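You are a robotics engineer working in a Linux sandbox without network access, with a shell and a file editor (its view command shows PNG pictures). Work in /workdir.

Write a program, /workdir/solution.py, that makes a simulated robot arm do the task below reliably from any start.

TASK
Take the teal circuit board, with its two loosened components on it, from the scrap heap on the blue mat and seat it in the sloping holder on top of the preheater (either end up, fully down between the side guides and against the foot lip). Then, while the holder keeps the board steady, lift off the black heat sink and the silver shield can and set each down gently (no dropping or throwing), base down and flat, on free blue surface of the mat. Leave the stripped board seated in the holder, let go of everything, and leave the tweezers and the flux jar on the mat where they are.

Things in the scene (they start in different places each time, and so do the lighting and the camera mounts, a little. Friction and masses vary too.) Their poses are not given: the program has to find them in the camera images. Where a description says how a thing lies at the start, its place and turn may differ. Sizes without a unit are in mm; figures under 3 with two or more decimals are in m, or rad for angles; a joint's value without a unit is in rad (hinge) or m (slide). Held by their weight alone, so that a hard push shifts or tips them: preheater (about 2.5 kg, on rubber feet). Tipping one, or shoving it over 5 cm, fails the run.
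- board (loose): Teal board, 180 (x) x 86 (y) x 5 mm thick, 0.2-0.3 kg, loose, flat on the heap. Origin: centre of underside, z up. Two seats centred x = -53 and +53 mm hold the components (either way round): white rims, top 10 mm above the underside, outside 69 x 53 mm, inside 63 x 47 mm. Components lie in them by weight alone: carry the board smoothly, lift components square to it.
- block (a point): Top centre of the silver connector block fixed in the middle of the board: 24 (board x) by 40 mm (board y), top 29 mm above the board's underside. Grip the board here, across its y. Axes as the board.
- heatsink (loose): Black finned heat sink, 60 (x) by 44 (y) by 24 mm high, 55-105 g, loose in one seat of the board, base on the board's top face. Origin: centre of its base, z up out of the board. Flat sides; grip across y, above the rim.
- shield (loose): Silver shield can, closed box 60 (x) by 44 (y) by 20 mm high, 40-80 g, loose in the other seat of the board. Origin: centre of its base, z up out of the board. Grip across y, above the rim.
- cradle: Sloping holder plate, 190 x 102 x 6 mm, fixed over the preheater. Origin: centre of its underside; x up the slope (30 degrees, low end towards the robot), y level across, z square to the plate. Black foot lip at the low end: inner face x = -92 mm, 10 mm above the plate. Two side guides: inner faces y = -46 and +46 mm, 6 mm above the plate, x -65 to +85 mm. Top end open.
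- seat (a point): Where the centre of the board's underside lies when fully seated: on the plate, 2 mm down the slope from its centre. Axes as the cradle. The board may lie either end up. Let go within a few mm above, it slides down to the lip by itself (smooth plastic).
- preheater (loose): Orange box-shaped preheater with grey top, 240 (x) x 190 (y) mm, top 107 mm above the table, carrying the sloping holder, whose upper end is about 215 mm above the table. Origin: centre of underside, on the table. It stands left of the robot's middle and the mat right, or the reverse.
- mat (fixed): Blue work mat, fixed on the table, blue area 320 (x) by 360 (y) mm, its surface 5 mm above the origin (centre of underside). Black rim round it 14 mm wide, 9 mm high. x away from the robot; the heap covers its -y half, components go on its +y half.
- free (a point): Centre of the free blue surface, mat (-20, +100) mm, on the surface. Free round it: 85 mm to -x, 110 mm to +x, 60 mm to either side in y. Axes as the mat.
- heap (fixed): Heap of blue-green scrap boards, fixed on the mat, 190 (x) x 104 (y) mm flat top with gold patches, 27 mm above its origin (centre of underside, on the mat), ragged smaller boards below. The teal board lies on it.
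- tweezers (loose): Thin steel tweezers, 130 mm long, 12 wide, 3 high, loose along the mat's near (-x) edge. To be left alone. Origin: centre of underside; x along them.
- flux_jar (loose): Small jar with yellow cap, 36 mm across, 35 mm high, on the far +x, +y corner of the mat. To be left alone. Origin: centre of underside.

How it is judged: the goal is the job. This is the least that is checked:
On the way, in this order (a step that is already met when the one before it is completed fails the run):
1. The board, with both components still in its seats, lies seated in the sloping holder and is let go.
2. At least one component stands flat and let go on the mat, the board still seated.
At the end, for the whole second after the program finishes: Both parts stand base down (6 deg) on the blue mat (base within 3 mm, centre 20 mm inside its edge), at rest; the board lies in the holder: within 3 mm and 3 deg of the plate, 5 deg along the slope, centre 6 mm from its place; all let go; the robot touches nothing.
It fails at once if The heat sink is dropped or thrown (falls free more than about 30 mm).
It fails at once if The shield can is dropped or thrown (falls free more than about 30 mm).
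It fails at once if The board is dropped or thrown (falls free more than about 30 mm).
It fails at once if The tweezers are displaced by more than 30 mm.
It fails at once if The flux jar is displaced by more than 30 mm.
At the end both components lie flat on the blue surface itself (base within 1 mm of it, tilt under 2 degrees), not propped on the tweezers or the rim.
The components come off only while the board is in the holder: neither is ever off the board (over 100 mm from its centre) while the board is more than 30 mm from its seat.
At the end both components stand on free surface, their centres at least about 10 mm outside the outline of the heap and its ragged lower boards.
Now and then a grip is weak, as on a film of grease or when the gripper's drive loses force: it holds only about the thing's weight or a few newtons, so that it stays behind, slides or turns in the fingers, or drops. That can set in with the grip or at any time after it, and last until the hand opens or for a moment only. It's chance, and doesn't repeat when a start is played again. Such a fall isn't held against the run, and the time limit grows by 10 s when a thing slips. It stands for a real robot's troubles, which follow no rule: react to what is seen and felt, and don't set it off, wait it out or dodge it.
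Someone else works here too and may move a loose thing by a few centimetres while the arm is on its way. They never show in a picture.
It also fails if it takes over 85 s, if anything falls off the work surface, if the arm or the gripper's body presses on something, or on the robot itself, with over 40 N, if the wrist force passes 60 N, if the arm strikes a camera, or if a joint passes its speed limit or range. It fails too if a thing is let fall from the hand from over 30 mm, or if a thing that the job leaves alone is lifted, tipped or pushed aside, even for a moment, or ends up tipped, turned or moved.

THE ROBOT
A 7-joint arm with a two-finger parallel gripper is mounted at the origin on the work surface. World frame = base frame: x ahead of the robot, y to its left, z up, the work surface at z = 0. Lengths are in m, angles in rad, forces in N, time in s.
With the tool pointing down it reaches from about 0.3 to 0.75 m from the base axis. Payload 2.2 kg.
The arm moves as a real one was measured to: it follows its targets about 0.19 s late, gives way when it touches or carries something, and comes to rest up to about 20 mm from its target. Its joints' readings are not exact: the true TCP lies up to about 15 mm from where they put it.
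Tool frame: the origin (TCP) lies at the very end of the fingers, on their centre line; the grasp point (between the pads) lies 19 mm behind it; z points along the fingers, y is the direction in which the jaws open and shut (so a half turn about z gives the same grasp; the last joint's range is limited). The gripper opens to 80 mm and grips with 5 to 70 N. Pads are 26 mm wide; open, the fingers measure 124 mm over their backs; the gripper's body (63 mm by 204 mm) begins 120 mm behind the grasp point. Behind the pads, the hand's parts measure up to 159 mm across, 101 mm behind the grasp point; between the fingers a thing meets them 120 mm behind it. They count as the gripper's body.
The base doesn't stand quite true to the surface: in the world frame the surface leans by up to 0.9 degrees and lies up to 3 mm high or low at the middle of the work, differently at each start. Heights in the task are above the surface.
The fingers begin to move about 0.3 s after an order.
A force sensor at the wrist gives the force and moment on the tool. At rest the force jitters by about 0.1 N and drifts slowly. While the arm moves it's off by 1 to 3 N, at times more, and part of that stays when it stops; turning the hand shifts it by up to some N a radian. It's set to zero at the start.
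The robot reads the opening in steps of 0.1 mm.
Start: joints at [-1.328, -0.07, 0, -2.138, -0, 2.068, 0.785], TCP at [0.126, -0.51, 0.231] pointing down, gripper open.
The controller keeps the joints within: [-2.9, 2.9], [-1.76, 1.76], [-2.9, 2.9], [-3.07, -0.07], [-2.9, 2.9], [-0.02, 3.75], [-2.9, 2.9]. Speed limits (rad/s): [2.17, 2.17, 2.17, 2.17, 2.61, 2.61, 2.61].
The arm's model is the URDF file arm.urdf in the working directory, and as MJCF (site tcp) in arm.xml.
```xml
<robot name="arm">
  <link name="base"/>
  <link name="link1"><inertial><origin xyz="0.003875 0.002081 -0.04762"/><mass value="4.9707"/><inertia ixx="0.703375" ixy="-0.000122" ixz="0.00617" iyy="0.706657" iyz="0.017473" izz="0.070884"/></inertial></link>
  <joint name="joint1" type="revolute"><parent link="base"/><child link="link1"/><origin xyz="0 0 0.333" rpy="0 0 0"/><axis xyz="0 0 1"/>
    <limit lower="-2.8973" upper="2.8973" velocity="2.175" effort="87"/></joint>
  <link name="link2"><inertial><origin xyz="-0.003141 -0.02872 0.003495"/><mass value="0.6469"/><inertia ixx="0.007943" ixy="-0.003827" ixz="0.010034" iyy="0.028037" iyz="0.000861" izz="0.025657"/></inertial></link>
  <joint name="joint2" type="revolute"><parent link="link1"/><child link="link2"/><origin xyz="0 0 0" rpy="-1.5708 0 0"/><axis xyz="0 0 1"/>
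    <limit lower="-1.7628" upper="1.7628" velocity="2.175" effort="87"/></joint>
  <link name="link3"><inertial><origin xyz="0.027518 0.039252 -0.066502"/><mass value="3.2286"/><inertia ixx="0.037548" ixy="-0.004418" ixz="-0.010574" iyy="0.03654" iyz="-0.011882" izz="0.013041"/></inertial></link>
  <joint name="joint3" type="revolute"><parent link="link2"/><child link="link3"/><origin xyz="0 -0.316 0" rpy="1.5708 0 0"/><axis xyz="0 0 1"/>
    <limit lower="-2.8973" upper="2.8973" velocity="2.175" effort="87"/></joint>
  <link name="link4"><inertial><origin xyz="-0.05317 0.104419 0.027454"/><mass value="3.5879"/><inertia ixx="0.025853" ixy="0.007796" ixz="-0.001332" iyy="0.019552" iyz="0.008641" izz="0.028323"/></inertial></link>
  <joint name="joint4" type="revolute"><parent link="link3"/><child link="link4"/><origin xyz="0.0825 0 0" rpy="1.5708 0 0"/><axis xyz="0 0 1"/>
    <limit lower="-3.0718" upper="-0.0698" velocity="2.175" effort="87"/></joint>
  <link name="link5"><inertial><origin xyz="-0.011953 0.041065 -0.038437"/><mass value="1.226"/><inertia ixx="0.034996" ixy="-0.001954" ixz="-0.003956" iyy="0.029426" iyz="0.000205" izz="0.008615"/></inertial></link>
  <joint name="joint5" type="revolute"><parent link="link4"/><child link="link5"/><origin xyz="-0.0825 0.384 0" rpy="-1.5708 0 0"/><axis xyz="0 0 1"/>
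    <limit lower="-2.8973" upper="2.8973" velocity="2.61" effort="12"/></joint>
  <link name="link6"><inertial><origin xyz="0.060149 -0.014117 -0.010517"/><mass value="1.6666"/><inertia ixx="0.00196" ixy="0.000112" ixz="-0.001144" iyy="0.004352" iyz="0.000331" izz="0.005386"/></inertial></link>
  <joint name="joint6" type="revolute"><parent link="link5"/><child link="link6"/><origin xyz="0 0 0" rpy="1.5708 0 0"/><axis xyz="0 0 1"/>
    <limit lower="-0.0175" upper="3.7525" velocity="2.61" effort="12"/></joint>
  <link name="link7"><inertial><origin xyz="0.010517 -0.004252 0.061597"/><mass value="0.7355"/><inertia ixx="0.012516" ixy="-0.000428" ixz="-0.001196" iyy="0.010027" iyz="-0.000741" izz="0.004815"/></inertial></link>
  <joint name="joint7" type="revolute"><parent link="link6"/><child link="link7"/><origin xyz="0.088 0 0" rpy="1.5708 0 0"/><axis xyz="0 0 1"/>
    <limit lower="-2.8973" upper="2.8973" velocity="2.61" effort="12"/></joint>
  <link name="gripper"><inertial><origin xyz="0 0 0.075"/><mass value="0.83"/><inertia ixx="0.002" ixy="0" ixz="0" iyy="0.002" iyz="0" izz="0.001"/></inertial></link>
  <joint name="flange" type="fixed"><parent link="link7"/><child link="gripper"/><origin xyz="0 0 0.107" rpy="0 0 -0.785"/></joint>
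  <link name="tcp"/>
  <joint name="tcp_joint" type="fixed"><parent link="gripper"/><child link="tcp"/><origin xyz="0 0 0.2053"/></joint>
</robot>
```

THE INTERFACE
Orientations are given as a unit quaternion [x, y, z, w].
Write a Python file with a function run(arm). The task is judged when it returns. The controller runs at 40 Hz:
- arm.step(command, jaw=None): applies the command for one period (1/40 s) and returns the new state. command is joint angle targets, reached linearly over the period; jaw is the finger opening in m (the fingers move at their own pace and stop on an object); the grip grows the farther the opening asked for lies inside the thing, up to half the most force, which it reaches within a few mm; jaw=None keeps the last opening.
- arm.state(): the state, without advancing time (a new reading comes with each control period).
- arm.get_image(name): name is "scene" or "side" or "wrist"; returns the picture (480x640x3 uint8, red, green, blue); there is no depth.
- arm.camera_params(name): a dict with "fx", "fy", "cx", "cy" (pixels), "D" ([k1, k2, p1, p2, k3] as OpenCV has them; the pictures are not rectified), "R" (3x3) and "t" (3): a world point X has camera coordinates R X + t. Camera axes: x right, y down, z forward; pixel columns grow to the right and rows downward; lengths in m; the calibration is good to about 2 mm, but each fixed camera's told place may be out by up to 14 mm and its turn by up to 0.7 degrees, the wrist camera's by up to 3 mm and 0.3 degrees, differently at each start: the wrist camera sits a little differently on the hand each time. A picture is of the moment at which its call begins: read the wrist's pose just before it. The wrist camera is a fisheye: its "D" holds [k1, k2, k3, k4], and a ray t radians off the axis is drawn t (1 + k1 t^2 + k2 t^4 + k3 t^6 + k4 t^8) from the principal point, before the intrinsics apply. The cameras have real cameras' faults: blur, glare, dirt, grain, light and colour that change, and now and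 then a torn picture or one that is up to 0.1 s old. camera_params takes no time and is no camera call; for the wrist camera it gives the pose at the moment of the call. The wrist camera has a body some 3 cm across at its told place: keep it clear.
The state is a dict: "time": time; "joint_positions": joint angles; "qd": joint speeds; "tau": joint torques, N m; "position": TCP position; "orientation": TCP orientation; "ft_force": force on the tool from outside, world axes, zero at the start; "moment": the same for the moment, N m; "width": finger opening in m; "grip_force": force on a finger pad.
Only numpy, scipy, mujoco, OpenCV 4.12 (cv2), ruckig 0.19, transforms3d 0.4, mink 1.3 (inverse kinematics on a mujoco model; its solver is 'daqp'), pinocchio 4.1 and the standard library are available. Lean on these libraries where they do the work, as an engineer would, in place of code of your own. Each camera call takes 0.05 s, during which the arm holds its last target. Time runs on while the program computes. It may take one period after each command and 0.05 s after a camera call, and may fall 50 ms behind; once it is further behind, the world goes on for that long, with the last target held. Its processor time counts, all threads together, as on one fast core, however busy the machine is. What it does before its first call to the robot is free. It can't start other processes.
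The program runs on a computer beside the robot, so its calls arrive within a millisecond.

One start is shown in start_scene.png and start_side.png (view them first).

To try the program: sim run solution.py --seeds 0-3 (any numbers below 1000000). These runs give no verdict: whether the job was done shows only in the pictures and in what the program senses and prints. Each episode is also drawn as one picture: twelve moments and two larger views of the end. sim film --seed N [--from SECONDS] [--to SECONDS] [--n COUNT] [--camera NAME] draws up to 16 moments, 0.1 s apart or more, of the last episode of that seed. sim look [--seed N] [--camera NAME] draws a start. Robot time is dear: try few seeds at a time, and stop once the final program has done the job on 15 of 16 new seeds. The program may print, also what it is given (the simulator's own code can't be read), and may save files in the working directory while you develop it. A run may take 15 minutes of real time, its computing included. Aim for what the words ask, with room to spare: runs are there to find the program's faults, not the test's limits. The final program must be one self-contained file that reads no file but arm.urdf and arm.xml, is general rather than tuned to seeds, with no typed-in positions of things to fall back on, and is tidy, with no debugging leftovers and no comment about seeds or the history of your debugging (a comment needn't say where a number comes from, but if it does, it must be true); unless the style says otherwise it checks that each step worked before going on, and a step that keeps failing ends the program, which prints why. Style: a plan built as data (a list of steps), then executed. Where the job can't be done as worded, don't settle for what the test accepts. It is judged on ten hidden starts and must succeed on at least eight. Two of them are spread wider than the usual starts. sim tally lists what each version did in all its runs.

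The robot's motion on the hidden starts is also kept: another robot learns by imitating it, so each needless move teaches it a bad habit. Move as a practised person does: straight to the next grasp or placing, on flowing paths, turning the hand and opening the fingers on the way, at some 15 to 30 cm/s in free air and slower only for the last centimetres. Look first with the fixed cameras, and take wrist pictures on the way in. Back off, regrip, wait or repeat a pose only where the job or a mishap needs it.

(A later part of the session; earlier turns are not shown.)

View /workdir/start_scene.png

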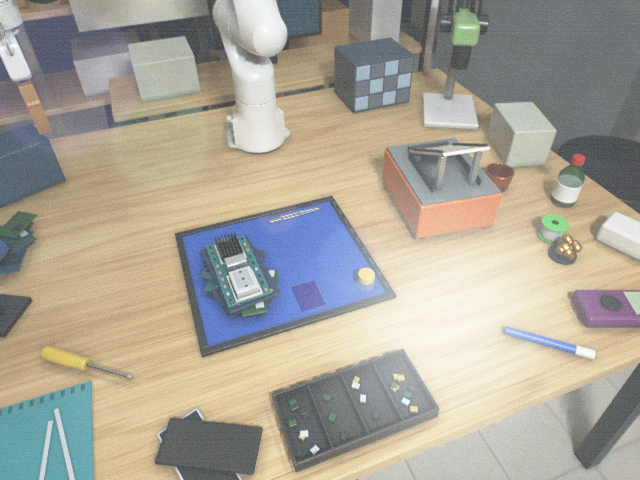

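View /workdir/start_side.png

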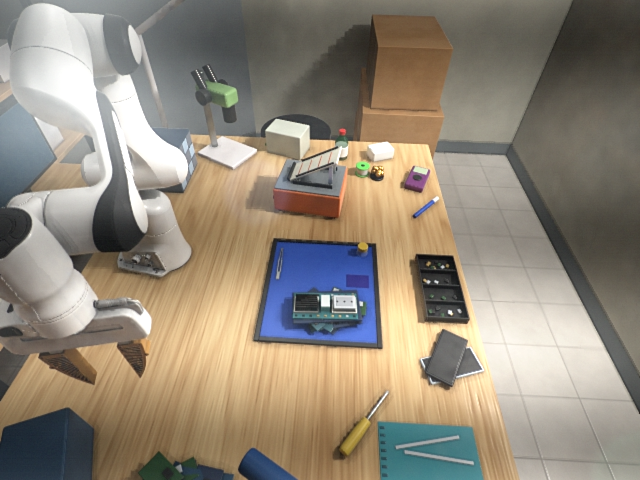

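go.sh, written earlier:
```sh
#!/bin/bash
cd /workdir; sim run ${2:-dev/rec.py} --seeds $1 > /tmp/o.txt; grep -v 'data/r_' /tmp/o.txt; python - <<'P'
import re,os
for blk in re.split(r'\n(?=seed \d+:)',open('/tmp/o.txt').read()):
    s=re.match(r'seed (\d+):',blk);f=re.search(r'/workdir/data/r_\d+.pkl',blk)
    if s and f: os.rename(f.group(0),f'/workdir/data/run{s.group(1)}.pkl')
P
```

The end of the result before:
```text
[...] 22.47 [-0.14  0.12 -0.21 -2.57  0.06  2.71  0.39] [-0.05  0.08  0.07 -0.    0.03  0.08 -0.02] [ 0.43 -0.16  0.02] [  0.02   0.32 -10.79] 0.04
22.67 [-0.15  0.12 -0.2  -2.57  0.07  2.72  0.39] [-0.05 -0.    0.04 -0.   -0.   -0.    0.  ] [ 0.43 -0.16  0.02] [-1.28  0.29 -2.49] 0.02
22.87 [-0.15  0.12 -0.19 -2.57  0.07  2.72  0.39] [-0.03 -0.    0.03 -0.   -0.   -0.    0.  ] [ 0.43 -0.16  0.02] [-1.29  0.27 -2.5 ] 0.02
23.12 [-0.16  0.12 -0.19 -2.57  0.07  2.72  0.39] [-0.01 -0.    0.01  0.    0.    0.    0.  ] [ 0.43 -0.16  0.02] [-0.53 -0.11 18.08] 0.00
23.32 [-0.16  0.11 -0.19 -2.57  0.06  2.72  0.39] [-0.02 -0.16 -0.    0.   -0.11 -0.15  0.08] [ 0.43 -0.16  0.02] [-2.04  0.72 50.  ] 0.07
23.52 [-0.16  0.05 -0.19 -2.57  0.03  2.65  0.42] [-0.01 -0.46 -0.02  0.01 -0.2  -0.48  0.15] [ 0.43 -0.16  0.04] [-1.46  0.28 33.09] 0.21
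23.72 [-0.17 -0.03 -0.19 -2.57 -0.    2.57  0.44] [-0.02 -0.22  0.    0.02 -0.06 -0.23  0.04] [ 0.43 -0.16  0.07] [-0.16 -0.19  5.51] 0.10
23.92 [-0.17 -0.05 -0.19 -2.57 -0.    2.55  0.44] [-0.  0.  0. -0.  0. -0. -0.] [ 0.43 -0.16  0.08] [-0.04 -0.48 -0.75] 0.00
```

```bash
cd /workdir && export OMP_NUM_THREADS=1; cat > dev/reach.py <<'P'
from util import *
import glob
np.set_printoptions(precision=3)
SH=np.array([0,0,.333]);d=lambda T:np.linalg.norm(apply(T,np.array([0,0,.312]))-SH)
D=[]
for sd in [108,0,1,2,3,4,5,6,7,8,9,10,11,12,13,15]:
    L=pickle.load(open(f'/workdir/data/run{sd}.pkl','rb'));S=L['steps']
    a=np.array([(s['joint_positions'][3],d(handT(s))) for s in S]);D.append(a)
    H=[f['pose'] for f in L['fits'] if f['name']=='holder' and f['share']>.6][-1];M=[f['pose'] for f in L['fits'] if f['name']=='mat'][-1]
    print(sd,show(H)[[0,1,3]].round(),show(M)[:2].round(),'q4',a[:,0].min().round(2),a[:,0].max().round(2),'d',a[:,1].min().round(3),a[:,1].max().round(3),[round(float(d(H@SLOPE@shift(-53,0,14,pitch=l))),3) for l in(0,8,16)],[round(float(d(M@shift(35,100,14,pitch=l))),3) for l in (0,16)])
D=np.vstack(D)
for q in(-3,-2.95,-2.9,-2.85,-2.8,-1.8,-1.6,-1.4): m=abs(D[:,0]-q)<.012;print(q,m.any() and (D[m,1].min().round(3),D[m,1].max().round(3)))
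P
python dev/reach.py
```

```text
108 [403. 174.  10.] [ 474. -260.] q4 -3.02 -2.12 d 0.263 0.578 [0.252, 0.292, 0.333] [0.526, 0.61]
0 [592. 167.   7.] [ 517. -192.] q4 -2.67 -1.91 d 0.412 0.624 [0.42, 0.462, 0.504] [0.563, 0.649]
1 [ 496. -262.   -1.] [523. 147.] q4 -2.8 -2.03 d 0.379 0.6 [0.398, 0.433, 0.469] [0.602, 0.684]
2 [464. 241. -10.] [ 525. -163.] q4 -2.79 -2.1 d 0.379 0.584 [0.388, 0.415, 0.445] [0.565, 0.652]
3 [ 593. -287.   -6.] [592. 182.] q4 -2.56 -1.71 d 0.442 0.673 [0.475, 0.512, 0.552] [0.677, 0.757]
4 [493. 308.  -6.] [ 567. -237.] q4 -2.69 -1.84 d 0.412 0.646 [0.447, 0.474, 0.503] [0.622, 0.707]
5 [ 508. -247.   -9.] [567. 177.] q4 -2.81 -1.79 d 0.371 0.658 [0.38, 0.419, 0.459] [0.659, 0.738]
6 [525. 283.  -2.] [ 502. -115.] q4 -2.65 -2.14 d 0.424 0.565 [0.44, 0.472, 0.506] [0.536, 0.622]
7 [ 589. -154.    9.] [445. 286.] q4 -2.83 -1.99 d 0.352 0.608 [0.434, 0.47, 0.508] [0.61, 0.678]
8 [481. 265.  -2.] [585. -75.] q4 -2.74 -1.98 d 0.394 0.613 [0.397, 0.429, 0.462] [0.61, 0.697]
9 [ 559. -231.   11.] [581. 185.] q4 -2.62 -1.73 d 0.433 0.67 [0.453, 0.483, 0.516] [0.672, 0.753]
10 [525. 232.   7.] [ 565. -223.] q4 -2.85 -1.76 d 0.362 0.663 [0.389, 0.428, 0.469] [0.616, 0.701]
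11 [510. 309.  -8.] [ 406. -278.] q4 -2.85 -2.14 d 0.36 0.565 [0.46, 0.486, 0.515] [0.475, 0.558]
12 [ 634. -245.   -8.] [488. 110.] q4 -2.62 -2.14 d 0.427 0.565 [0.484, 0.525, 0.566] [0.564, 0.644]
13 [ 553. -322.  -10.] [553. 196.] q4 -2.61 -1.8 d 0.434 0.655 [0.468, 0.507, 0.546] [0.66, 0.737]
15 [451. 220.  -2.] [ 550. -215.] q4 -2.91 -1.8 d 0.343 0.654 [0.349, 0.382, 0.417] [0.6, 0.685]
-3 (np.float64(0.263), np.float64(0.314))
-2.95 (np.float64(0.288), np.float64(0.33))
-2.9 (np.float64(0.308), np.float64(0.349))
-2.85 (np.float64(0.356), np.float64(0.365))
-2.8 (np.float64(0.349), np.float64(0.381))
-1.8 (np.float64(0.652), np.float64(0.657))
-1.6 False
-1.4 False
```

```bash
cd /workdir && export OMP_NUM_THREADS=1; cp solution.py dev/v8.py; python - <<'P'
import sys;sys.path.insert(0,'/workdir/dev')
from ed import edit
edit(
("""def outline(boxes):""","""def reach_to_spare(pose):
    \"\"\"How far the wrist is, at this hand pose, from folding the elbow fully or stretching it, in m.\"\"\"
    shoulder, wrist = (0, 0, 0.333), apply(pose, np.array([0, 0, 0.312]))
    distance = np.linalg.norm(wrist - shoulder)
    return min(distance - 0.305, 0.79 - distance)


def outline(boxes):"""),
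("""    def release(self):""","""    def lean(self, name):
        \"\"\"The least turn of the hand about its jaws, in degrees, that keeps a thing's two places in easy reach.\"\"\"
        if name == 'board':     # with a margin, as the holder may yet be moved
            ends = self.where('board'), self.where('holder') @ SLOPE @ shift(-50)
        else:
            ends = self.where(name), self.where('mat') @ shift(35, 100)
        return max(range(0, 25, 3), key=lambda lean: min(
            0.045, *(reach_to_spare(T @ shift(z=14, pitch=lean)) for T in ends)))

    def release(self):"""),
("""        track = self.tracks[landmark]

        def above(height):
            return lambda: self.where(name) @ shift(0, -self.centring, kind.tips + height)
""","""        track, lean = self.tracks[landmark], self.lean(name)
        dip = PAD / 2 * np.sin(lean * DEG)      # of the pads' lower corners

        def above(height):
            return lambda: self.where(name) @ shift(-dip / 2, -self.centring, kind.tips + dip + height, pitch=lean)
"""),
("""        hand.withdraw(30, NEAR, self.watch('board'))
""","""        hand.follow([hand.lead + np.r_[30 * MM * self.origin[:3, 2], 0, 0, 0]], NEAR, each=self.watch('board'))
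"""),
("OPEN = 70 * MM\n","OPEN = 70 * MM\nPAD = 26        # width of a finger pad, mm\n"),
("""    def withdraw(self, height, speed, each=None):""","""    def withdraw(self, height, speed, each=None):"""),
("f'joint{i + 1}': 1.5","f'joint{i + 1}': 1.2"),
)
s=open('dev/kin.py').read()
s=s.replace("rng.choice([390,430,550,680]),sg*rng.uniform(130,360)","rng.choice([360,390,430,550,680]),sg*rng.uniform(110,330)")
s=s.replace("    C=[];tr(B@G);","""    j.tracks={k:Track(v) for k,v in dict(ob,board=B).items()};lb=j.lean('board');G=shift(z=12,pitch=lb)
    j.tracks['heatsink']=Track(H@SLOPE@shift(-53,0,5));j.tracks['shield']=Track(H@SLOPE@shift(53,0,5));l1,l2=j.lean('heatsink'),j.lean('shield')
    C=[];tr(B@G);""")
s=s.replace("tr(H@SLOPE@G,'board',CARRY)","tr(H@SLOPE@G,'board',CARRY,lb)").replace("tr(B@G)","tr(B@G,l=lb)").replace("def tr(goal,held=None,v=FAST)","def tr(goal,held=None,v=FAST,l=0)").replace("goal@shift(z=45)","goal@shift(pitch=-l)@shift(z=45,pitch=l)")
s=s.replace("shift(-53,0,14)","shift(-53,0,14,pitch=l1)").replace("tr(M@shift(35,100,14),'shield')","tr(M@shift(35,100,14,pitch=l1),'shield',l=l1)").replace("tr(H@SLOPE@shift(53,0,14))","tr(H@SLOPE@shift(53,0,14,pitch=l2),l=l2)").replace("tr(M@shift(-45,100,14),'shield')","tr(M@shift(-45,100,14,pitch=l2),'shield',l=l2)")
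s=s.replace("np.round(C),","np.round(C),(lb,l1,l2),'q2 %.2f q3 %.2f'%(Q[:,1].min(),abs(Q[:,2]).max()),").replace("range(30)","range(40)")
open('dev/kin.py','w').write(s)
P
python dev/kin.py
```

```text
[ 430. -319.  -13.  627.   83.] v [0.64 0.8  0.76 0.85 0.48 0.58 0.78] q4 -2.84 q6 2.97 q7 1.13 err 0.0 zmax 0.26 [41. 42. 30. 61. 26.] (0, 0, 0) q2 -0.54 q3 0.73 19.4
[ 430. -231.  -17.  576.  223.] v [0.67 0.9  0.68 1.12 0.52 0.47 0.62] q4 -2.90 q6 2.91 q7 1.46 err 0.0 zmax 0.26 [43. 41. 30. 61. 41.] (12, 9, 0) q2 -0.59 q3 0.40 19.8
[ 390. -210.  -13.  485.  167.] v [0.71 0.88 0.68 0.89 0.5  0.53 0.64] q4 -2.87 q6 2.87 q7 1.52 err 0.0 zmax 0.26 [31. 36. 24. 57. 40.] (18, 18, 0) q2 -0.73 q3 0.57 18.3
[ 390. -217.   17.  630.  280.] v [0.73 0.92 0.9  1.18 0.58 0.41 0.89] q4 -2.89 q6 2.65 q7 1.42 err 0.0 zmax 0.28 [45. 45. 19. 45. 27.] (0, 0, 0) q2 -0.81 q3 0.93 21.7
[ 360.  323.    1.  410. -150.] v [0.61 0.84 0.96 0.42 0.38 0.72 0.93] q4 -2.94 q6 2.77 q7 1.76 err 0.0 zmax 0.25 [100.  50.  25.  50.  39.] (0, 0, 0) q2 -0.89 q3 1.02 17.4
[ 680.  119.    1.  499. -226.] v [0.97 0.59 1.2  0.4  1.08 0.59 1.2 ] q4 -2.51 q6 2.99 q7 1.40 err 0.3 zmax 0.25 [100.  63.  22.  51.  41.] (0, 0, 0) q2 -0.17 q3 0.51 16.1
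[ 430. -167.   12.  512.  280.] v [0.73 0.85 0.85 0.9  0.51 0.5  0.88] q4 -2.87 q6 2.76 q7 1.54 err 0.0 zmax 0.26 [45. 37. 22. 50. 19.] (9, 9, 0) q2 -0.68 q3 0.64 19.6
[ 680.  260.   10.  430. -254.] v [0.63 0.59 0.6  0.58 0.67 0.65 0.75] q4 -2.66 q6 2.94 q7 1.41 err 0.0 zmax 0.26 [103.  68.  35.  61.  42.] (0, 0, 0) q2 -0.29 q3 0.29 18.0
[ 680. -299.   14.  503.   94.] v [1.2  0.59 1.2  0.66 0.73 0.51 1.2 ] q4 -2.59 q6 2.61 q7 1.45 err 0.5 zmax 0.26 [96. 50. 35. 57. 43.] (0, 0, 0) q2 -0.41 q3 0.59 18.4
[ 550. -294.   -8.  436.  183.] v [0.73 0.69 0.72 0.55 0.73 0.58 1.01] q4 -2.73 q6 2.90 q7 1.45 err 0.0 zmax 0.26 [95. 58. 29. 61. 41.] (0, 0, 0) q2 -0.58 q3 0.58 19.6
[ 360.  216.   14.  490. -249.] v [0.69 0.97 0.69 0.98 0.4  0.55 0.53] q4 -2.87 q6 2.76 q7 1.11 err 0.0 zmax 0.26 [97. 56. 22. 51. 35.] (21, 24, 3) q2 -0.75 q3 0.43 17.7
[ 680. -292.   14.  552.   95.] v [0.73 0.6  0.63 0.59 0.63 0.47 1.05] q4 -2.50 q6 2.61 q7 1.18 err 0.0 zmax 0.26 [97. 43. 33. 58. 43.] (0, 0, 0) q2 -0.34 q3 0.39 18.3
[ 680.  124.   12.  423. -292.] v [0.53 0.6  0.6  0.44 0.49 0.63 0.65] q4 -2.64 q6 3.04 q7 0.79 err 0.0 zmax 0.25 [101.  70.  35.  62.  43.] (0, 0, 0) q2 -0.29 q3 0.30 17.0
[ 360.  197.  -18.  448. -230.] v [0.68 0.94 0.92 0.63 0.39 0.55 0.95] q4 -2.86 q6 2.71 q7 1.74 err 0.0 zmax 0.26 [100.  40.  15.  42.  19.] (15, 15, 0) q2 -0.82 q3 0.71 17.2
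[ 390.  270.    6.  492. -260.] v [0.67 0.83 0.75 0.66 0.41 0.52 0.76] q4 -2.86 q6 2.80 q7 1.44 err 0.0 zmax 0.26 [98. 55. 25. 54. 38.] (9, 9, 0) q2 -0.71 q3 0.66 18.4
[ 390. -230.  -11.  639.  156.] v [1.2  1.01 1.2  1.2  0.92 0.63 0.76] q4 -2.97 q6 2.85 q7 1.32 err 1.9 zmax 0.26 [43. 49. 19. 53. 20.] (15, 9, 0) q2 -0.73 q3 0.62 19.7
[ 390.  278.    7.  413. -139.] v [0.65 0.86 0.67 0.44 0.35 0.66 0.68] q4 -2.85 q6 2.81 q7 1.46 err 0.0 zmax 0.25 [100.  54.  28.  48.  39.] (9, 9, 0) q2 -0.70 q3 0.63 16.6
[ 430.  239.   12.  569. -175.] v [0.65 0.87 0.68 0.85 0.35 0.6  0.58] q4 -2.87 q6 2.88 q7 1.23 err 0.0 zmax 0.25 [98. 48. 21. 41. 35.] (9, 9, 0) q2 -0.56 q3 0.42 17.2
[ 360. -155.   -8.  462.  247.] v [0.71 0.93 0.7  1.   0.41 0.47 0.61] q4 -2.91 q6 2.59 q7 1.45 err 0.0 zmax 0.26 [42. 41. 26. 61. 38.] (24, 24, 9) q2 -0.81 q3 0.57 19.4
[ 550.  284.    9.  535. -257.] v [0.68 0.63 0.83 0.63 0.8  0.49 1.16] q4 -2.63 q6 2.95 q7 1.78 err 0.0 zmax 0.26 [101.  65.  20.  54.  40.] (0, 0, 0) q2 -0.32 q3 0.81 18.1
[ 360.  217.  -10.  415. -229.] v [0.7  0.95 0.94 0.58 0.35 0.69 0.95] q4 -2.88 q6 2.75 q7 1.60 err 0.0 zmax 0.25 [99. 38. 16. 39. 31.] (15, 15, 0) q2 -0.84 q3 0.73 16.9
[ 550.  226.  -13.  631. -197.] v [0.76 0.77 1.2  0.76 0.84 0.36 1.2 ] q4 -2.55 q6 2.75 q7 2.18 err 0.1 zmax 0.26 [100.  41.  16.  44.  25.] (0, 0, 0) q2 -0.35 q3 1.17 17.6
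[ 360.  271.  -11.  482. -112.] v [0.67 0.84 1.01 0.5  0.26 0.53 1.03] q4 -2.85 q6 2.72 q7 1.92 err 0.0 zmax 0.26 [99. 43. 16. 38. 22.] (0, 0, 0) q2 -0.86 q3 1.00 17.0
[ 680.  248.    7.  516. -154.] v [0.74 0.56 0.57 0.49 0.91 0.52 1.16] q4 -2.48 q6 2.91 q7 1.54 err 0.0 zmax 0.25 [100.  66.  24.  53.  41.] (0, 0, 0) q2 -0.15 q3 0.46 16.8
[ 390.  327.    9.  474. -150.] v [0.65 0.79 0.79 0.52 0.42 0.57 0.78] q4 -2.87 q6 2.89 q7 1.61 err 0.0 zmax 0.25 [100.  56.  27.  54.  40.] (0, 0, 0) q2 -0.72 q3 0.86 17.5
[ 430.  114.   -0.  633. -282.] v [1.2  1.13 1.2  1.2  0.86 0.66 0.92] q4 -2.91 q6 2.86 q7 1.27 err 1.2 zmax 0.26 [96. 34. 16. 38. 21.] (9, 15, 0) q2 -0.74 q3 0.73 17.7
[ 390.  309.  -17.  459. -251.] v [0.65 0.79 1.01 0.51 0.39 0.58 0.99] q4 -2.87 q6 2.70 q7 2.01 err 0.0 zmax 0.26 [101.  40.  17.  40.  24.] (0, 0, 0) q2 -0.84 q3 1.27 18.8
[ 550. -287.    5.  474.  218.] v [0.84 0.78 1.2  0.61 0.91 0.42 1.2 ] q4 -2.72 q6 2.72 q7 1.72 err 0.1 zmax 0.26 [95. 49. 35. 61. 42.] (0, 0, 0) q2 -0.57 q3 1.06 19.8
[ 390. -215.  -13.  438.  244.] v [0.74 0.93 0.67 0.84 0.67 0.53 0.66] q4 -2.87 q6 2.87 q7 1.69 err 0.0 zmax 0.26 [55. 43. 33. 60. 40.] (18, 18, 0) q2 -0.77 q3 0.68 19.4
[550. 299.   8. 536. -97.] v [0.92 0.69 1.2  0.43 1.1  0.6  1.2 ] q4 -2.56 q6 2.90 q7 1.89 err 0.0 zmax 0.25 [101.  56.  32.  45.  38.] (0, 0, 0) q2 -0.25 q3 0.59 16.4
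[ 360.  322.    1.  581. -130.] v [0.61 0.81 0.84 0.71 0.31 0.44 0.85] q4 -2.85 q6 2.76 q7 1.83 err 0.0 zmax 0.26 [99. 37. 15. 39. 22.] (0, 0, 0) q2 -0.70 q3 0.93 18.2
[ 360.  258.    3.  421. -291.] v [0.67 0.9  0.7  0.65 0.46 0.63 0.7 ] q4 -2.85 q6 2.75 q7 1.48 err 0.0 zmax 0.26 [99. 57. 25. 56. 37.] (15, 15, 0) q2 -0.79 q3 0.65 18.2
[360. 268.  -8. 415. -73.] v [0.65 0.87 0.87 0.45 0.3  0.54 0.9 ] q4 -2.88 q6 2.76 q7 1.84 err 0.0 zmax 0.27 [101.  41.  18.  45.  15.] (3, 3, 0) q2 -0.84 q3 0.86 15.9
[ 430.  209.   16.  628. -304.] v [0.66 0.98 0.71 1.19 0.53 0.54 0.63] q4 -2.88 q6 2.91 q7 0.98 err 0.0 zmax 0.26 [98. 58. 24. 55. 37.] (6, 12, 0) q2 -0.67 q3 0.46 19.0
[ 680. -115.  -14.  474.  237.] v [0.68 0.71 0.55 0.61 0.39 0.47 0.57] q4 -2.72 q6 3.03 q7 1.53 err 0.0 zmax 0.26 [94. 54. 35. 62. 42.] (0, 0, 0) q2 -0.57 q3 0.40 18.1
[ 390.  173.  -14.  573. -306.] v [0.71 0.94 0.89 0.96 0.48 0.48 0.95] q4 -2.87 q6 2.69 q7 1.65 err 0.0 zmax 0.26 [98. 33. 13. 40. 29.] (9, 15, 0) q2 -0.74 q3 0.60 18.4
[ 430. -261.  -12.  480.   74.] v [0.68 0.81 0.68 0.62 0.39 0.61 0.7 ] q4 -2.88 q6 2.88 q7 1.37 err 0.0 zmax 0.26 [40. 39. 33. 55. 42.] (6, 6, 0) q2 -0.60 q3 0.54 17.1
[ 430. -212.   14.  462.  123.] v [0.68 0.86 0.97 0.56 0.49 0.5  0.94] q4 -2.86 q6 2.76 q7 1.28 err 0.0 zmax 0.26 [40. 45. 23. 45. 18.] (0, 0, 0) q2 -0.75 q3 0.94 17.6
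[ 360. -322.    9.  468.   39.] v [0.69 0.83 0.98 0.53 0.42 0.58 0.95] q4 -2.82 q6 2.69 q7 1.20 err 0.0 zmax 0.26 [42. 43. 20. 43. 27.] (0, 0, 0) q2 -0.74 q3 1.10 18.0
[ 680. -202.  -15.  621.  271.] v [0.66 0.74 0.58 1.06 0.59 0.57 0.84] q4 -2.57 q6 3.02 q7 1.61 err 0.0 zmax 0.26 [96. 60. 28. 61. 41.] (0, 0, 0) q2 -0.44 q3 0.25 19.4
```

```bash
cd /workdir && export OMP_NUM_THREADS=1; python - <<'P'
import sys;sys.path.insert(0,'/workdir/dev')
from ed import edit
edit(("mink.PostureTask(self.model, 0.002, gain=0.01)","mink.PostureTask(self.model, [.002, .002, .004, .002, .002, .002, .002], gain=0.01)"))
P
python dev/kin.py | sed 's/zmax.*(/(/'
```

```text
[ 430. -319.  -13.  627.   83.] v [0.81 0.81 0.69 0.86 0.6  0.53 0.98] q4 -2.82 q6 2.91 q7 1.16 err 0.0 (0, 0, 0) q2 -0.51 q3 0.55 19.4
[ 430. -231.  -17.  576.  223.] v [0.67 0.89 0.7  1.12 0.53 0.47 0.64] q4 -2.90 q6 2.91 q7 1.41 err 0.0 (12, 9, 0) q2 -0.58 q3 0.34 19.8
[ 390. -210.  -13.  485.  167.] v [0.74 0.87 0.69 0.89 0.41 0.53 0.67] q4 -2.87 q6 2.87 q7 1.50 err 0.0 (18, 18, 0) q2 -0.73 q3 0.49 18.3
[ 390. -217.   17.  630.  280.] v [0.88 0.96 0.77 1.17 0.76 0.42 1.05] q4 -2.87 q6 2.64 q7 1.44 err 0.0 (0, 0, 0) q2 -0.79 q3 0.70 21.7
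[ 360.  323.    1.  410. -150.] v [0.62 0.86 0.82 0.42 0.61 0.74 1.15] q4 -2.94 q6 2.77 q7 2.16 err 0.0 (0, 0, 0) q2 -0.88 q3 0.79 17.4
[ 680.  119.    1.  499. -226.] v [0.97 0.59 1.2  0.4  1.08 0.59 1.2 ] q4 -2.51 q6 2.99 q7 1.40 err 0.3 (0, 0, 0) q2 -0.17 q3 0.47 16.1
[ 430. -167.   12.  512.  280.] v [0.82 0.91 0.76 0.9  0.57 0.5  0.98] q4 -2.87 q6 2.74 q7 1.54 err 0.0 (9, 9, 0) q2 -0.66 q3 0.62 19.6
[ 680.  260.   10.  430. -254.] v [0.61 0.58 0.38 0.58 0.65 0.65 0.73] q4 -2.66 q6 2.94 q7 1.41 err 0.0 (0, 0, 0) q2 -0.29 q3 0.13 18.0
[ 680. -299.   14.  503.   94.] v [1.2  0.58 1.2  0.66 0.73 0.52 1.2 ] q4 -2.59 q6 2.61 q7 1.43 err 0.4 (0, 0, 0) q2 -0.41 q3 0.53 18.4
[ 550. -294.   -8.  436.  183.] v [0.86 0.71 0.62 0.55 0.64 0.57 0.96] q4 -2.73 q6 2.89 q7 1.42 err 0.0 (0, 0, 0) q2 -0.57 q3 0.73 19.6
[ 360.  216.   14.  490. -249.] v [0.71 0.98 0.69 0.98 0.35 0.55 0.6 ] q4 -2.87 q6 2.76 q7 1.22 err 0.0 (21, 24, 3) q2 -0.75 q3 0.38 17.7
[ 680. -292.   14.  552.   95.] v [0.69 0.59 0.63 0.6  0.64 0.48 1.06] q4 -2.50 q6 2.60 q7 1.15 err 0.0 (0, 0, 0) q2 -0.34 q3 0.33 18.3
[ 680.  124.   12.  423. -292.] v [0.44 0.59 0.3  0.44 0.42 0.63 0.62] q4 -2.64 q6 3.04 q7 0.79 err 0.0 (0, 0, 0) q2 -0.28 q3 0.12 17.0
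[ 360.  197.  -18.  448. -230.] v [0.78 0.96 0.81 0.63 0.48 0.56 1.1 ] q4 -2.87 q6 2.71 q7 1.93 err 0.0 (15, 15, 0) q2 -0.80 q3 0.55 17.2
[ 390.  270.    6.  492. -260.] v [0.78 0.89 0.7  0.66 0.52 0.52 0.84] q4 -2.86 q6 2.79 q7 1.62 err 0.0 (9, 9, 0) q2 -0.69 q3 0.54 18.4
[ 390. -230.  -11.  639.  156.] v [1.2  1.   1.2  1.2  0.9  0.58 0.75] q4 -2.97 q6 2.85 q7 1.34 err 1.9 (15, 9, 0) q2 -0.71 q3 0.59 19.7
[ 390.  278.    7.  413. -139.] v [0.74 0.87 0.67 0.44 0.47 0.66 0.74] q4 -2.85 q6 2.79 q7 1.64 err 0.0 (9, 9, 0) q2 -0.69 q3 0.42 16.6
[ 430.  239.   12.  569. -175.] v [0.67 0.87 0.68 0.85 0.42 0.6  0.62] q4 -2.87 q6 2.87 q7 1.35 err 0.0 (9, 9, 0) q2 -0.55 q3 0.26 17.2
[ 360. -155.   -8.  462.  247.] v [0.74 0.93 0.71 1.   0.44 0.48 0.62] q4 -2.91 q6 2.59 q7 1.41 err 0.0 (24, 24, 9) q2 -0.80 q3 0.47 19.4
[ 550.  284.    9.  535. -257.] v [0.77 0.63 0.75 0.63 0.85 0.49 1.2 ] q4 -2.63 q6 2.93 q7 1.83 err 0.0 (0, 0, 0) q2 -0.31 q3 0.50 18.1
[ 360.  217.  -10.  415. -229.] v [0.79 0.95 0.82 0.58 0.5  0.71 1.08] q4 -2.88 q6 2.75 q7 1.80 err 0.0 (15, 15, 0) q2 -0.83 q3 0.59 16.9
[ 550.  226.  -13.  631. -197.] v [0.85 0.76 1.2  0.76 0.82 0.38 1.2 ] q4 -2.53 q6 2.70 q7 2.24 err 0.2 (0, 0, 0) q2 -0.32 q3 0.84 17.6
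[ 360.  271.  -11.  482. -112.] v [0.77 0.9  0.9  0.5  0.59 0.54 1.2 ] q4 -2.84 q6 2.71 q7 2.30 err 0.0 (0, 0, 0) q2 -0.83 q3 0.73 17.0
[ 680.  248.    7.  516. -154.] v [0.76 0.56 0.57 0.48 0.88 0.52 1.13] q4 -2.48 q6 2.91 q7 1.54 err 0.0 (0, 0, 0) q2 -0.14 q3 0.40 16.8
[ 390.  327.    9.  474. -150.] v [0.77 0.86 0.72 0.51 0.6  0.58 0.99] q4 -2.86 q6 2.84 q7 2.01 err 0.0 (0, 0, 0) q2 -0.70 q3 0.49 17.5
[ 430.  114.   -0.  633. -282.] v [1.2  1.12 1.2  1.2  0.83 0.67 0.88] q4 -2.92 q6 2.86 q7 1.32 err 1.2 (9, 15, 0) q2 -0.72 q3 0.73 17.7
[ 390.  309.  -17.  459. -251.] v [0.82 0.91 0.77 0.51 0.72 0.6  1.14] q4 -2.87 q6 2.69 q7 2.52 err 0.0 (0, 0, 0) q2 -0.82 q3 1.02 18.8
[ 550. -287.    5.  474.  218.] v [0.92 0.78 0.9  0.61 0.9  0.43 1.2 ] q4 -2.72 q6 2.72 q7 1.71 err 0.0 (0, 0, 0) q2 -0.57 q3 0.77 19.8
[ 390. -215.  -13.  438.  244.] v [0.76 0.85 0.69 0.84 0.48 0.53 0.68] q4 -2.87 q6 2.87 q7 1.65 err 0.0 (18, 18, 0) q2 -0.76 q3 0.55 19.4
[550. 299.   8. 536. -97.] v [0.81 0.72 1.12 0.43 1.04 0.58 1.2 ] q4 -2.56 q6 2.89 q7 1.90 err 0.0 (0, 0, 0) q2 -0.25 q3 0.48 16.4
[ 360.  322.    1.  581. -130.] v [0.81 0.89 0.72 0.72 0.64 0.41 1.06] q4 -2.82 q6 2.68 q7 2.24 err 0.0 (0, 0, 0) q2 -0.65 q3 0.54 18.2
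[ 360.  258.    3.  421. -291.] v [0.77 0.92 0.68 0.65 0.53 0.64 0.78] q4 -2.85 q6 2.74 q7 1.67 err 0.0 (15, 15, 0) q2 -0.78 q3 0.57 18.2
[360. 268.  -8. 415. -73.] v [0.62 0.88 0.75 0.45 0.47 0.55 1.07] q4 -2.86 q6 2.76 q7 2.19 err 0.0 (3, 3, 0) q2 -0.80 q3 0.53 15.9
[ 430.  209.   16.  628. -304.] v [0.67 0.98 0.72 1.2  0.5  0.55 0.66] q4 -2.88 q6 2.91 q7 1.08 err 0.0 (6, 12, 0) q2 -0.65 q3 0.43 19.0
[ 680. -115.  -14.  474.  237.] v [0.62 0.68 0.56 0.61 0.32 0.48 0.54] q4 -2.72 q6 3.03 q7 1.47 err 0.0 (0, 0, 0) q2 -0.57 q3 0.26 18.1
[ 390.  173.  -14.  573. -306.] v [0.8  0.94 0.78 0.96 0.55 0.48 1.09] q4 -2.87 q6 2.67 q7 1.82 err 0.0 (9, 15, 0) q2 -0.72 q3 0.54 18.4
[ 430. -261.  -12.  480.   74.] v [0.75 0.84 0.67 0.62 0.47 0.61 0.75] q4 -2.88 q6 2.86 q7 1.36 err 0.0 (6, 6, 0) q2 -0.58 q3 0.43 17.1
[ 430. -212.   14.  462.  123.] v [0.8  0.96 0.81 0.55 0.68 0.5  1.15] q4 -2.85 q6 2.73 q7 1.29 err 0.0 (0, 0, 0) q2 -0.72 q3 0.73 17.6
[ 360. -322.    9.  468.   39.] v [0.83 0.96 0.77 0.52 0.77 0.6  1.13] q4 -2.81 q6 2.69 q7 1.22 err 0.0 (0, 0, 0) q2 -0.68 q3 0.78 18.0
[ 680. -202.  -15.  621.  271.] v [0.63 0.74 0.58 1.06 0.59 0.57 0.82] q4 -2.57 q6 3.02 q7 1.59 err 0.0 (0, 0, 0) q2 -0.44 q3 0.21 19.4
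```

```bash
cd /workdir && export OMP_NUM_THREADS=1; python - <<'P'
import sys;sys.path.insert(0,'/workdir/dev')
from ed import edit
edit(("mink.PostureTask(self.model, [.002, .002, .004, .002, .002, .002, .002], gain=0.01)","mink.PostureTask(self.model, 0.002, gain=0.01)"))
P
cat > dev/lean.py <<'P'
import sys;sys.path.insert(0,'/workdir/dev');sys.path.insert(0,'/workdir')
import rec, solution as S
S.Job.lean=lambda s,n:24
def run(arm): rec.run(arm)
P
dev/go.sh 108; dev/go.sh 2 dev/lean.py; python dev/log.py 108 0 | grep -v '== \(until\|line\|hold\)'
```

```text
seed 108: ran (23.36 s, 1.03 s of it while the program computed)
  peaks (forces smoothed over 0.04 s; joint_speed as a share of its limit): {'wrist_N': 9.83, 'joint_speed': 0.44}; upsets: ['preheater was moved 27 mm at 6.9 s']
  printed:
    Done: the board is seated and both components stand on the mat.
seed 108 drawn, picture: /workdir/pics/film_56_108.png
1 run
seed 2: ran (24.93 s, 1.06 s of it while the program computed)
  peaks (forces smoothed over 0.04 s; joint_speed as a share of its limit): {'wrist_N': 6.88, 'joint_speed': 0.39}; upsets: ['preheater was moved 19 mm at 8.3 s']
  printed:
    8.6 s: the holder has been moved
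    Done: the board is seated and both components stand on the mat.
seed 2 drawn, picture: /workdir/pics/film_57_2.png
1 run
0.93 == travel
1.58    #2 board [ 458.7 -336.1   36.    -5.5   -0.     0. ] sh 0.32 v 0.22
1.86    #3 board [ 460.3 -335.9   36.7   -5.1    0.    -0. ] sh 0.34 v 0.23
2.13    #4 board [ 462.4 -337.5   36.4   -5.6   -0.1    0.1] sh 0.34 v 0.26
2.41    #5 board [ 464.  -338.3   37.6   -5.7   -0.     0. ] sh 0.51 v 0.21
2.68    #6 board [ 465.1 -339.7   38.    -5.5   -0.1    0. ] sh 0.50 v 0.23
2.96    #7 board [ 465.6 -340.6   37.    -5.6    0.     0.1] sh 0.66 v 0.22
3.23    #8 board [ 465.9 -340.5   37.6   -5.7   -0.2    0.1] sh 0.69 v 0.14
4.01    #9 board* [  4.   -0.2 -14.6   0.1 -12.1  -0. ] sh 0.69 v 0.00
4.26    #10 board* [  3.9  -0.3 -14.6   0.1 -12.1  -0. ] sh 0.68 v 0.01
4.28 == travel
4.53    #11 board* [  4.   -0.2 -14.6   0.1 -12.1  -0. ] sh 0.63 v 0.10
4.81    #12 board* [  4.   -0.2 -14.6   0.1 -12.1  -0. ] sh 0.81 v 0.20
5.08    #13 board* [  4.2  -0.2 -14.6   0.2 -12.1  -0. ] sh 0.74 v 0.22
5.36    #14 board* [  4.2  -0.2 -14.6   0.1 -12.1  -0. ] sh 0.76 v 0.21
5.63    #15 board* [  4.2  -0.4 -14.6   0.  -12.1   0. ] sh 0.79 v 0.22
5.91    #16 board* [  3.9  -0.6 -14.6   0.3 -12.1  -0.1] sh 0.91 v 0.22
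6.18    #17 holder [419.5 198.3 170.3  10.5  -1.   -0.2] sh 0.87 v 0.22
6.18    #17 board* [  3.7  -0.7 -14.7   0.3 -12.1  -0.1] sh 0.90 v 0.22
6.46    #18 holder [421.  199.2 171.2  10.6  -1.2  -0.1] sh 0.86 v 0.20
6.46    #18 board* [  3.7  -0.6 -14.7   0.3 -12.1  -0. ] sh 0.93 v 0.20
6.73    #19 holder [421.9 200.7 171.6  10.5  -1.2  -0.4] sh 0.93 v 0.18
6.73    #19 board* [  3.8  -0.7 -14.6   0.3 -12.1  -0. ] sh 0.83 v 0.18
7.01    #20 holder [408.1 178.8 172.8  11.   -1.2  -0.3] sh 0.94 v 0.23
7.01    #20 board* [  3.7  -0.6 -14.7   0.2 -12.1  -0. ] sh 0.76 v 0.23
7.28    #21 holder [409.8 180.7 173.3  10.7  -1.2  -0.3] sh 0.94 v 0.20
7.28    #21 board* [  3.7  -0.7 -14.7   0.  -12.1   0. ] sh 0.77 v 0.20
7.56    #22 holder [409.8 181.5 173.4  10.   -1.2  -0.2] sh 0.96 v 0.06
7.56    #22 board* [  3.6  -0.6 -14.7   0.1 -12.1  -0. ] sh 0.73 v 0.06
7.83    #23 holder [410.  181.4 173.6  10.1  -1.2  -0.2] sh 0.96 v 0.09
7.83    #23 board* [  3.7  -0.6 -14.7   0.3 -12.1  -0. ] sh 0.74 v 0.09
7.93 == touch
8.11    #24 holder [409.3 181.  173.2  10.1  -1.2  -0.2] sh 0.81 v 0.04
8.38    #25 holder [409.3 181.  173.1  10.1  -1.2  -0.2] sh 0.78 v 0.02
8.66    #26 holder [409.4 180.9 172.9  10.1  -1.2  -0.2] sh 0.81 v 0.03
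8.81 == release
9.33    #27 board [409.2 181.7 172.2  10.4 -31.3  -0.3] sh 0.83 v 0.00
9.33    #27 holder [409.4 181.  173.   10.1  -1.2  -0.2] sh 0.93 v 0.00
9.61    #28 board [409.  181.7 172.1  10.3 -31.4  -0.2] sh 0.82 v 0.03
9.88    #29 board [408.3 182.2 172.6  10.3 -31.3  -0.1] sh 0.54 v 0.12
10.16    #30 board [408.2 182.8 173.   10.2 -31.4   0.1] sh 0.58 v 0.10
10.91    #31 board [408.9 182.6 173.6  10.1 -31.4   0.3] sh 0.61 v 0.00
11.18 == travel
11.18    #32 board [408.4 182.7 174.2   9.9 -31.4   0.7] sh 0.71 v 0.03
11.98    #33 mat [ 480.3 -257.     7.    -0.8   -0.9    0.2] sh 0.98 v 0.27
12.26    #34 mat [ 478.3 -259.1    6.    -0.8   -1.5    0.1] sh 1.00 v 0.29
12.53    #35 mat [ 476.2 -260.8    5.8   -0.8   -1.6    0.2] sh 0.96 v 0.30
12.81    #36 mat [ 473.8 -261.9    4.9   -0.7   -1.6    0.2] sh 0.98 v 0.29
13.23 == touch
13.96 == release
14.61 == travel
16.08    #38 board [406.6 179.9 168.3   9.4 -31.4   0.7] sh 0.59 v 0.26
16.36    #39 board [408.8 176.3 171.2  10.4 -31.5   0.1] sh 0.44 v 0.26
16.63    #40 board [409.3 179.2 172.5  10.4 -31.6   0.1] sh 0.73 v 0.23
16.91    #41 board [411.4 181.4 168.1  10.1 -31.7   0.1] sh 0.84 v 0.11
17.68    #42 board [409.5 180.9 171.6  10.3 -31.6  -0.1] sh 0.81 v 0.00
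17.96 == travel
17.96    #43 board [409.7 180.9 171.9  10.4 -31.5  -0.2] sh 0.77 v 0.03
18.23    #44 board [409.6 180.9 170.7  10.2 -31.6  -0.1] sh 0.77 v 0.09
18.23    #44 holder [409.8 180.3 173.4  10.1  -1.2  -0.2] sh 0.96 v 0.09
18.51    #45 board [409.1 179.  171.8  10.  -31.7   0.2] sh 0.37 v 0.26
18.51    #45 holder [409.2 179.9 173.4   9.9  -1.2  -0.2] sh 0.73 v 0.28
18.51    #45 heatsink [ 521.1 -158.5   12.2   -0.2   -1.6    0. ] sh 1.00 v 0.26
18.78    #46 board [407.7 178.9 170.7   9.2 -31.6   0.5] sh 0.54 v 0.28
18.78    #46 holder [408.2 178.  172.1  10.   -1.2  -0.2] sh 0.86 v 0.27
18.78    #46 mat [ 478.8 -258.1    8.5   -0.7   -1.8   -0. ] sh 0.98 v 0.25
18.78    #46 heatsink [ 519.6 -159.6   12.2   -0.5   -1.6    0. ] sh 1.00 v 0.24
19.06    #47 board [406.3 176.9 170.1   9.5 -31.6   0.5] sh 0.49 v 0.27
19.06    #47 holder [406.  178.3 171.3   9.1  -1.2  -0.2] sh 0.59 v 0.27
19.06    #47 mat [ 477.7 -260.     6.4   -0.8   -1.8   -0.2] sh 0.93 v 0.25
19.06    #47 heatsink [ 517.1 -160.3   12.1   -0.6   -1.6    0. ] sh 0.98 v 0.26
19.33    #48 holder [403.6 174.  171.8   9.7  -1.2  -0.2] sh 0.76 v 0.27
19.33    #48 mat [ 475.8 -260.6    5.6   -0.8   -1.6   -0.2] sh 0.93 v 0.27
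19.33    #48 heatsink [ 514.  -160.4   12.    -0.5   -1.6    0. ] sh 0.64 v 0.26
19.61    #49 mat [ 473.8 -260.4    4.3   -0.6   -1.5   -0.3] sh 0.92 v 0.28
19.61    #49 heatsink [ 512.1 -161.1   12.    -0.1   -1.6    0. ] sh 0.69 v 0.28
19.88    #50 heatsink [ 510.  -160.6   11.9   -0.8   -1.6    0. ] sh 0.53 v 0.26
20.01 == touch
20.66 == release
```

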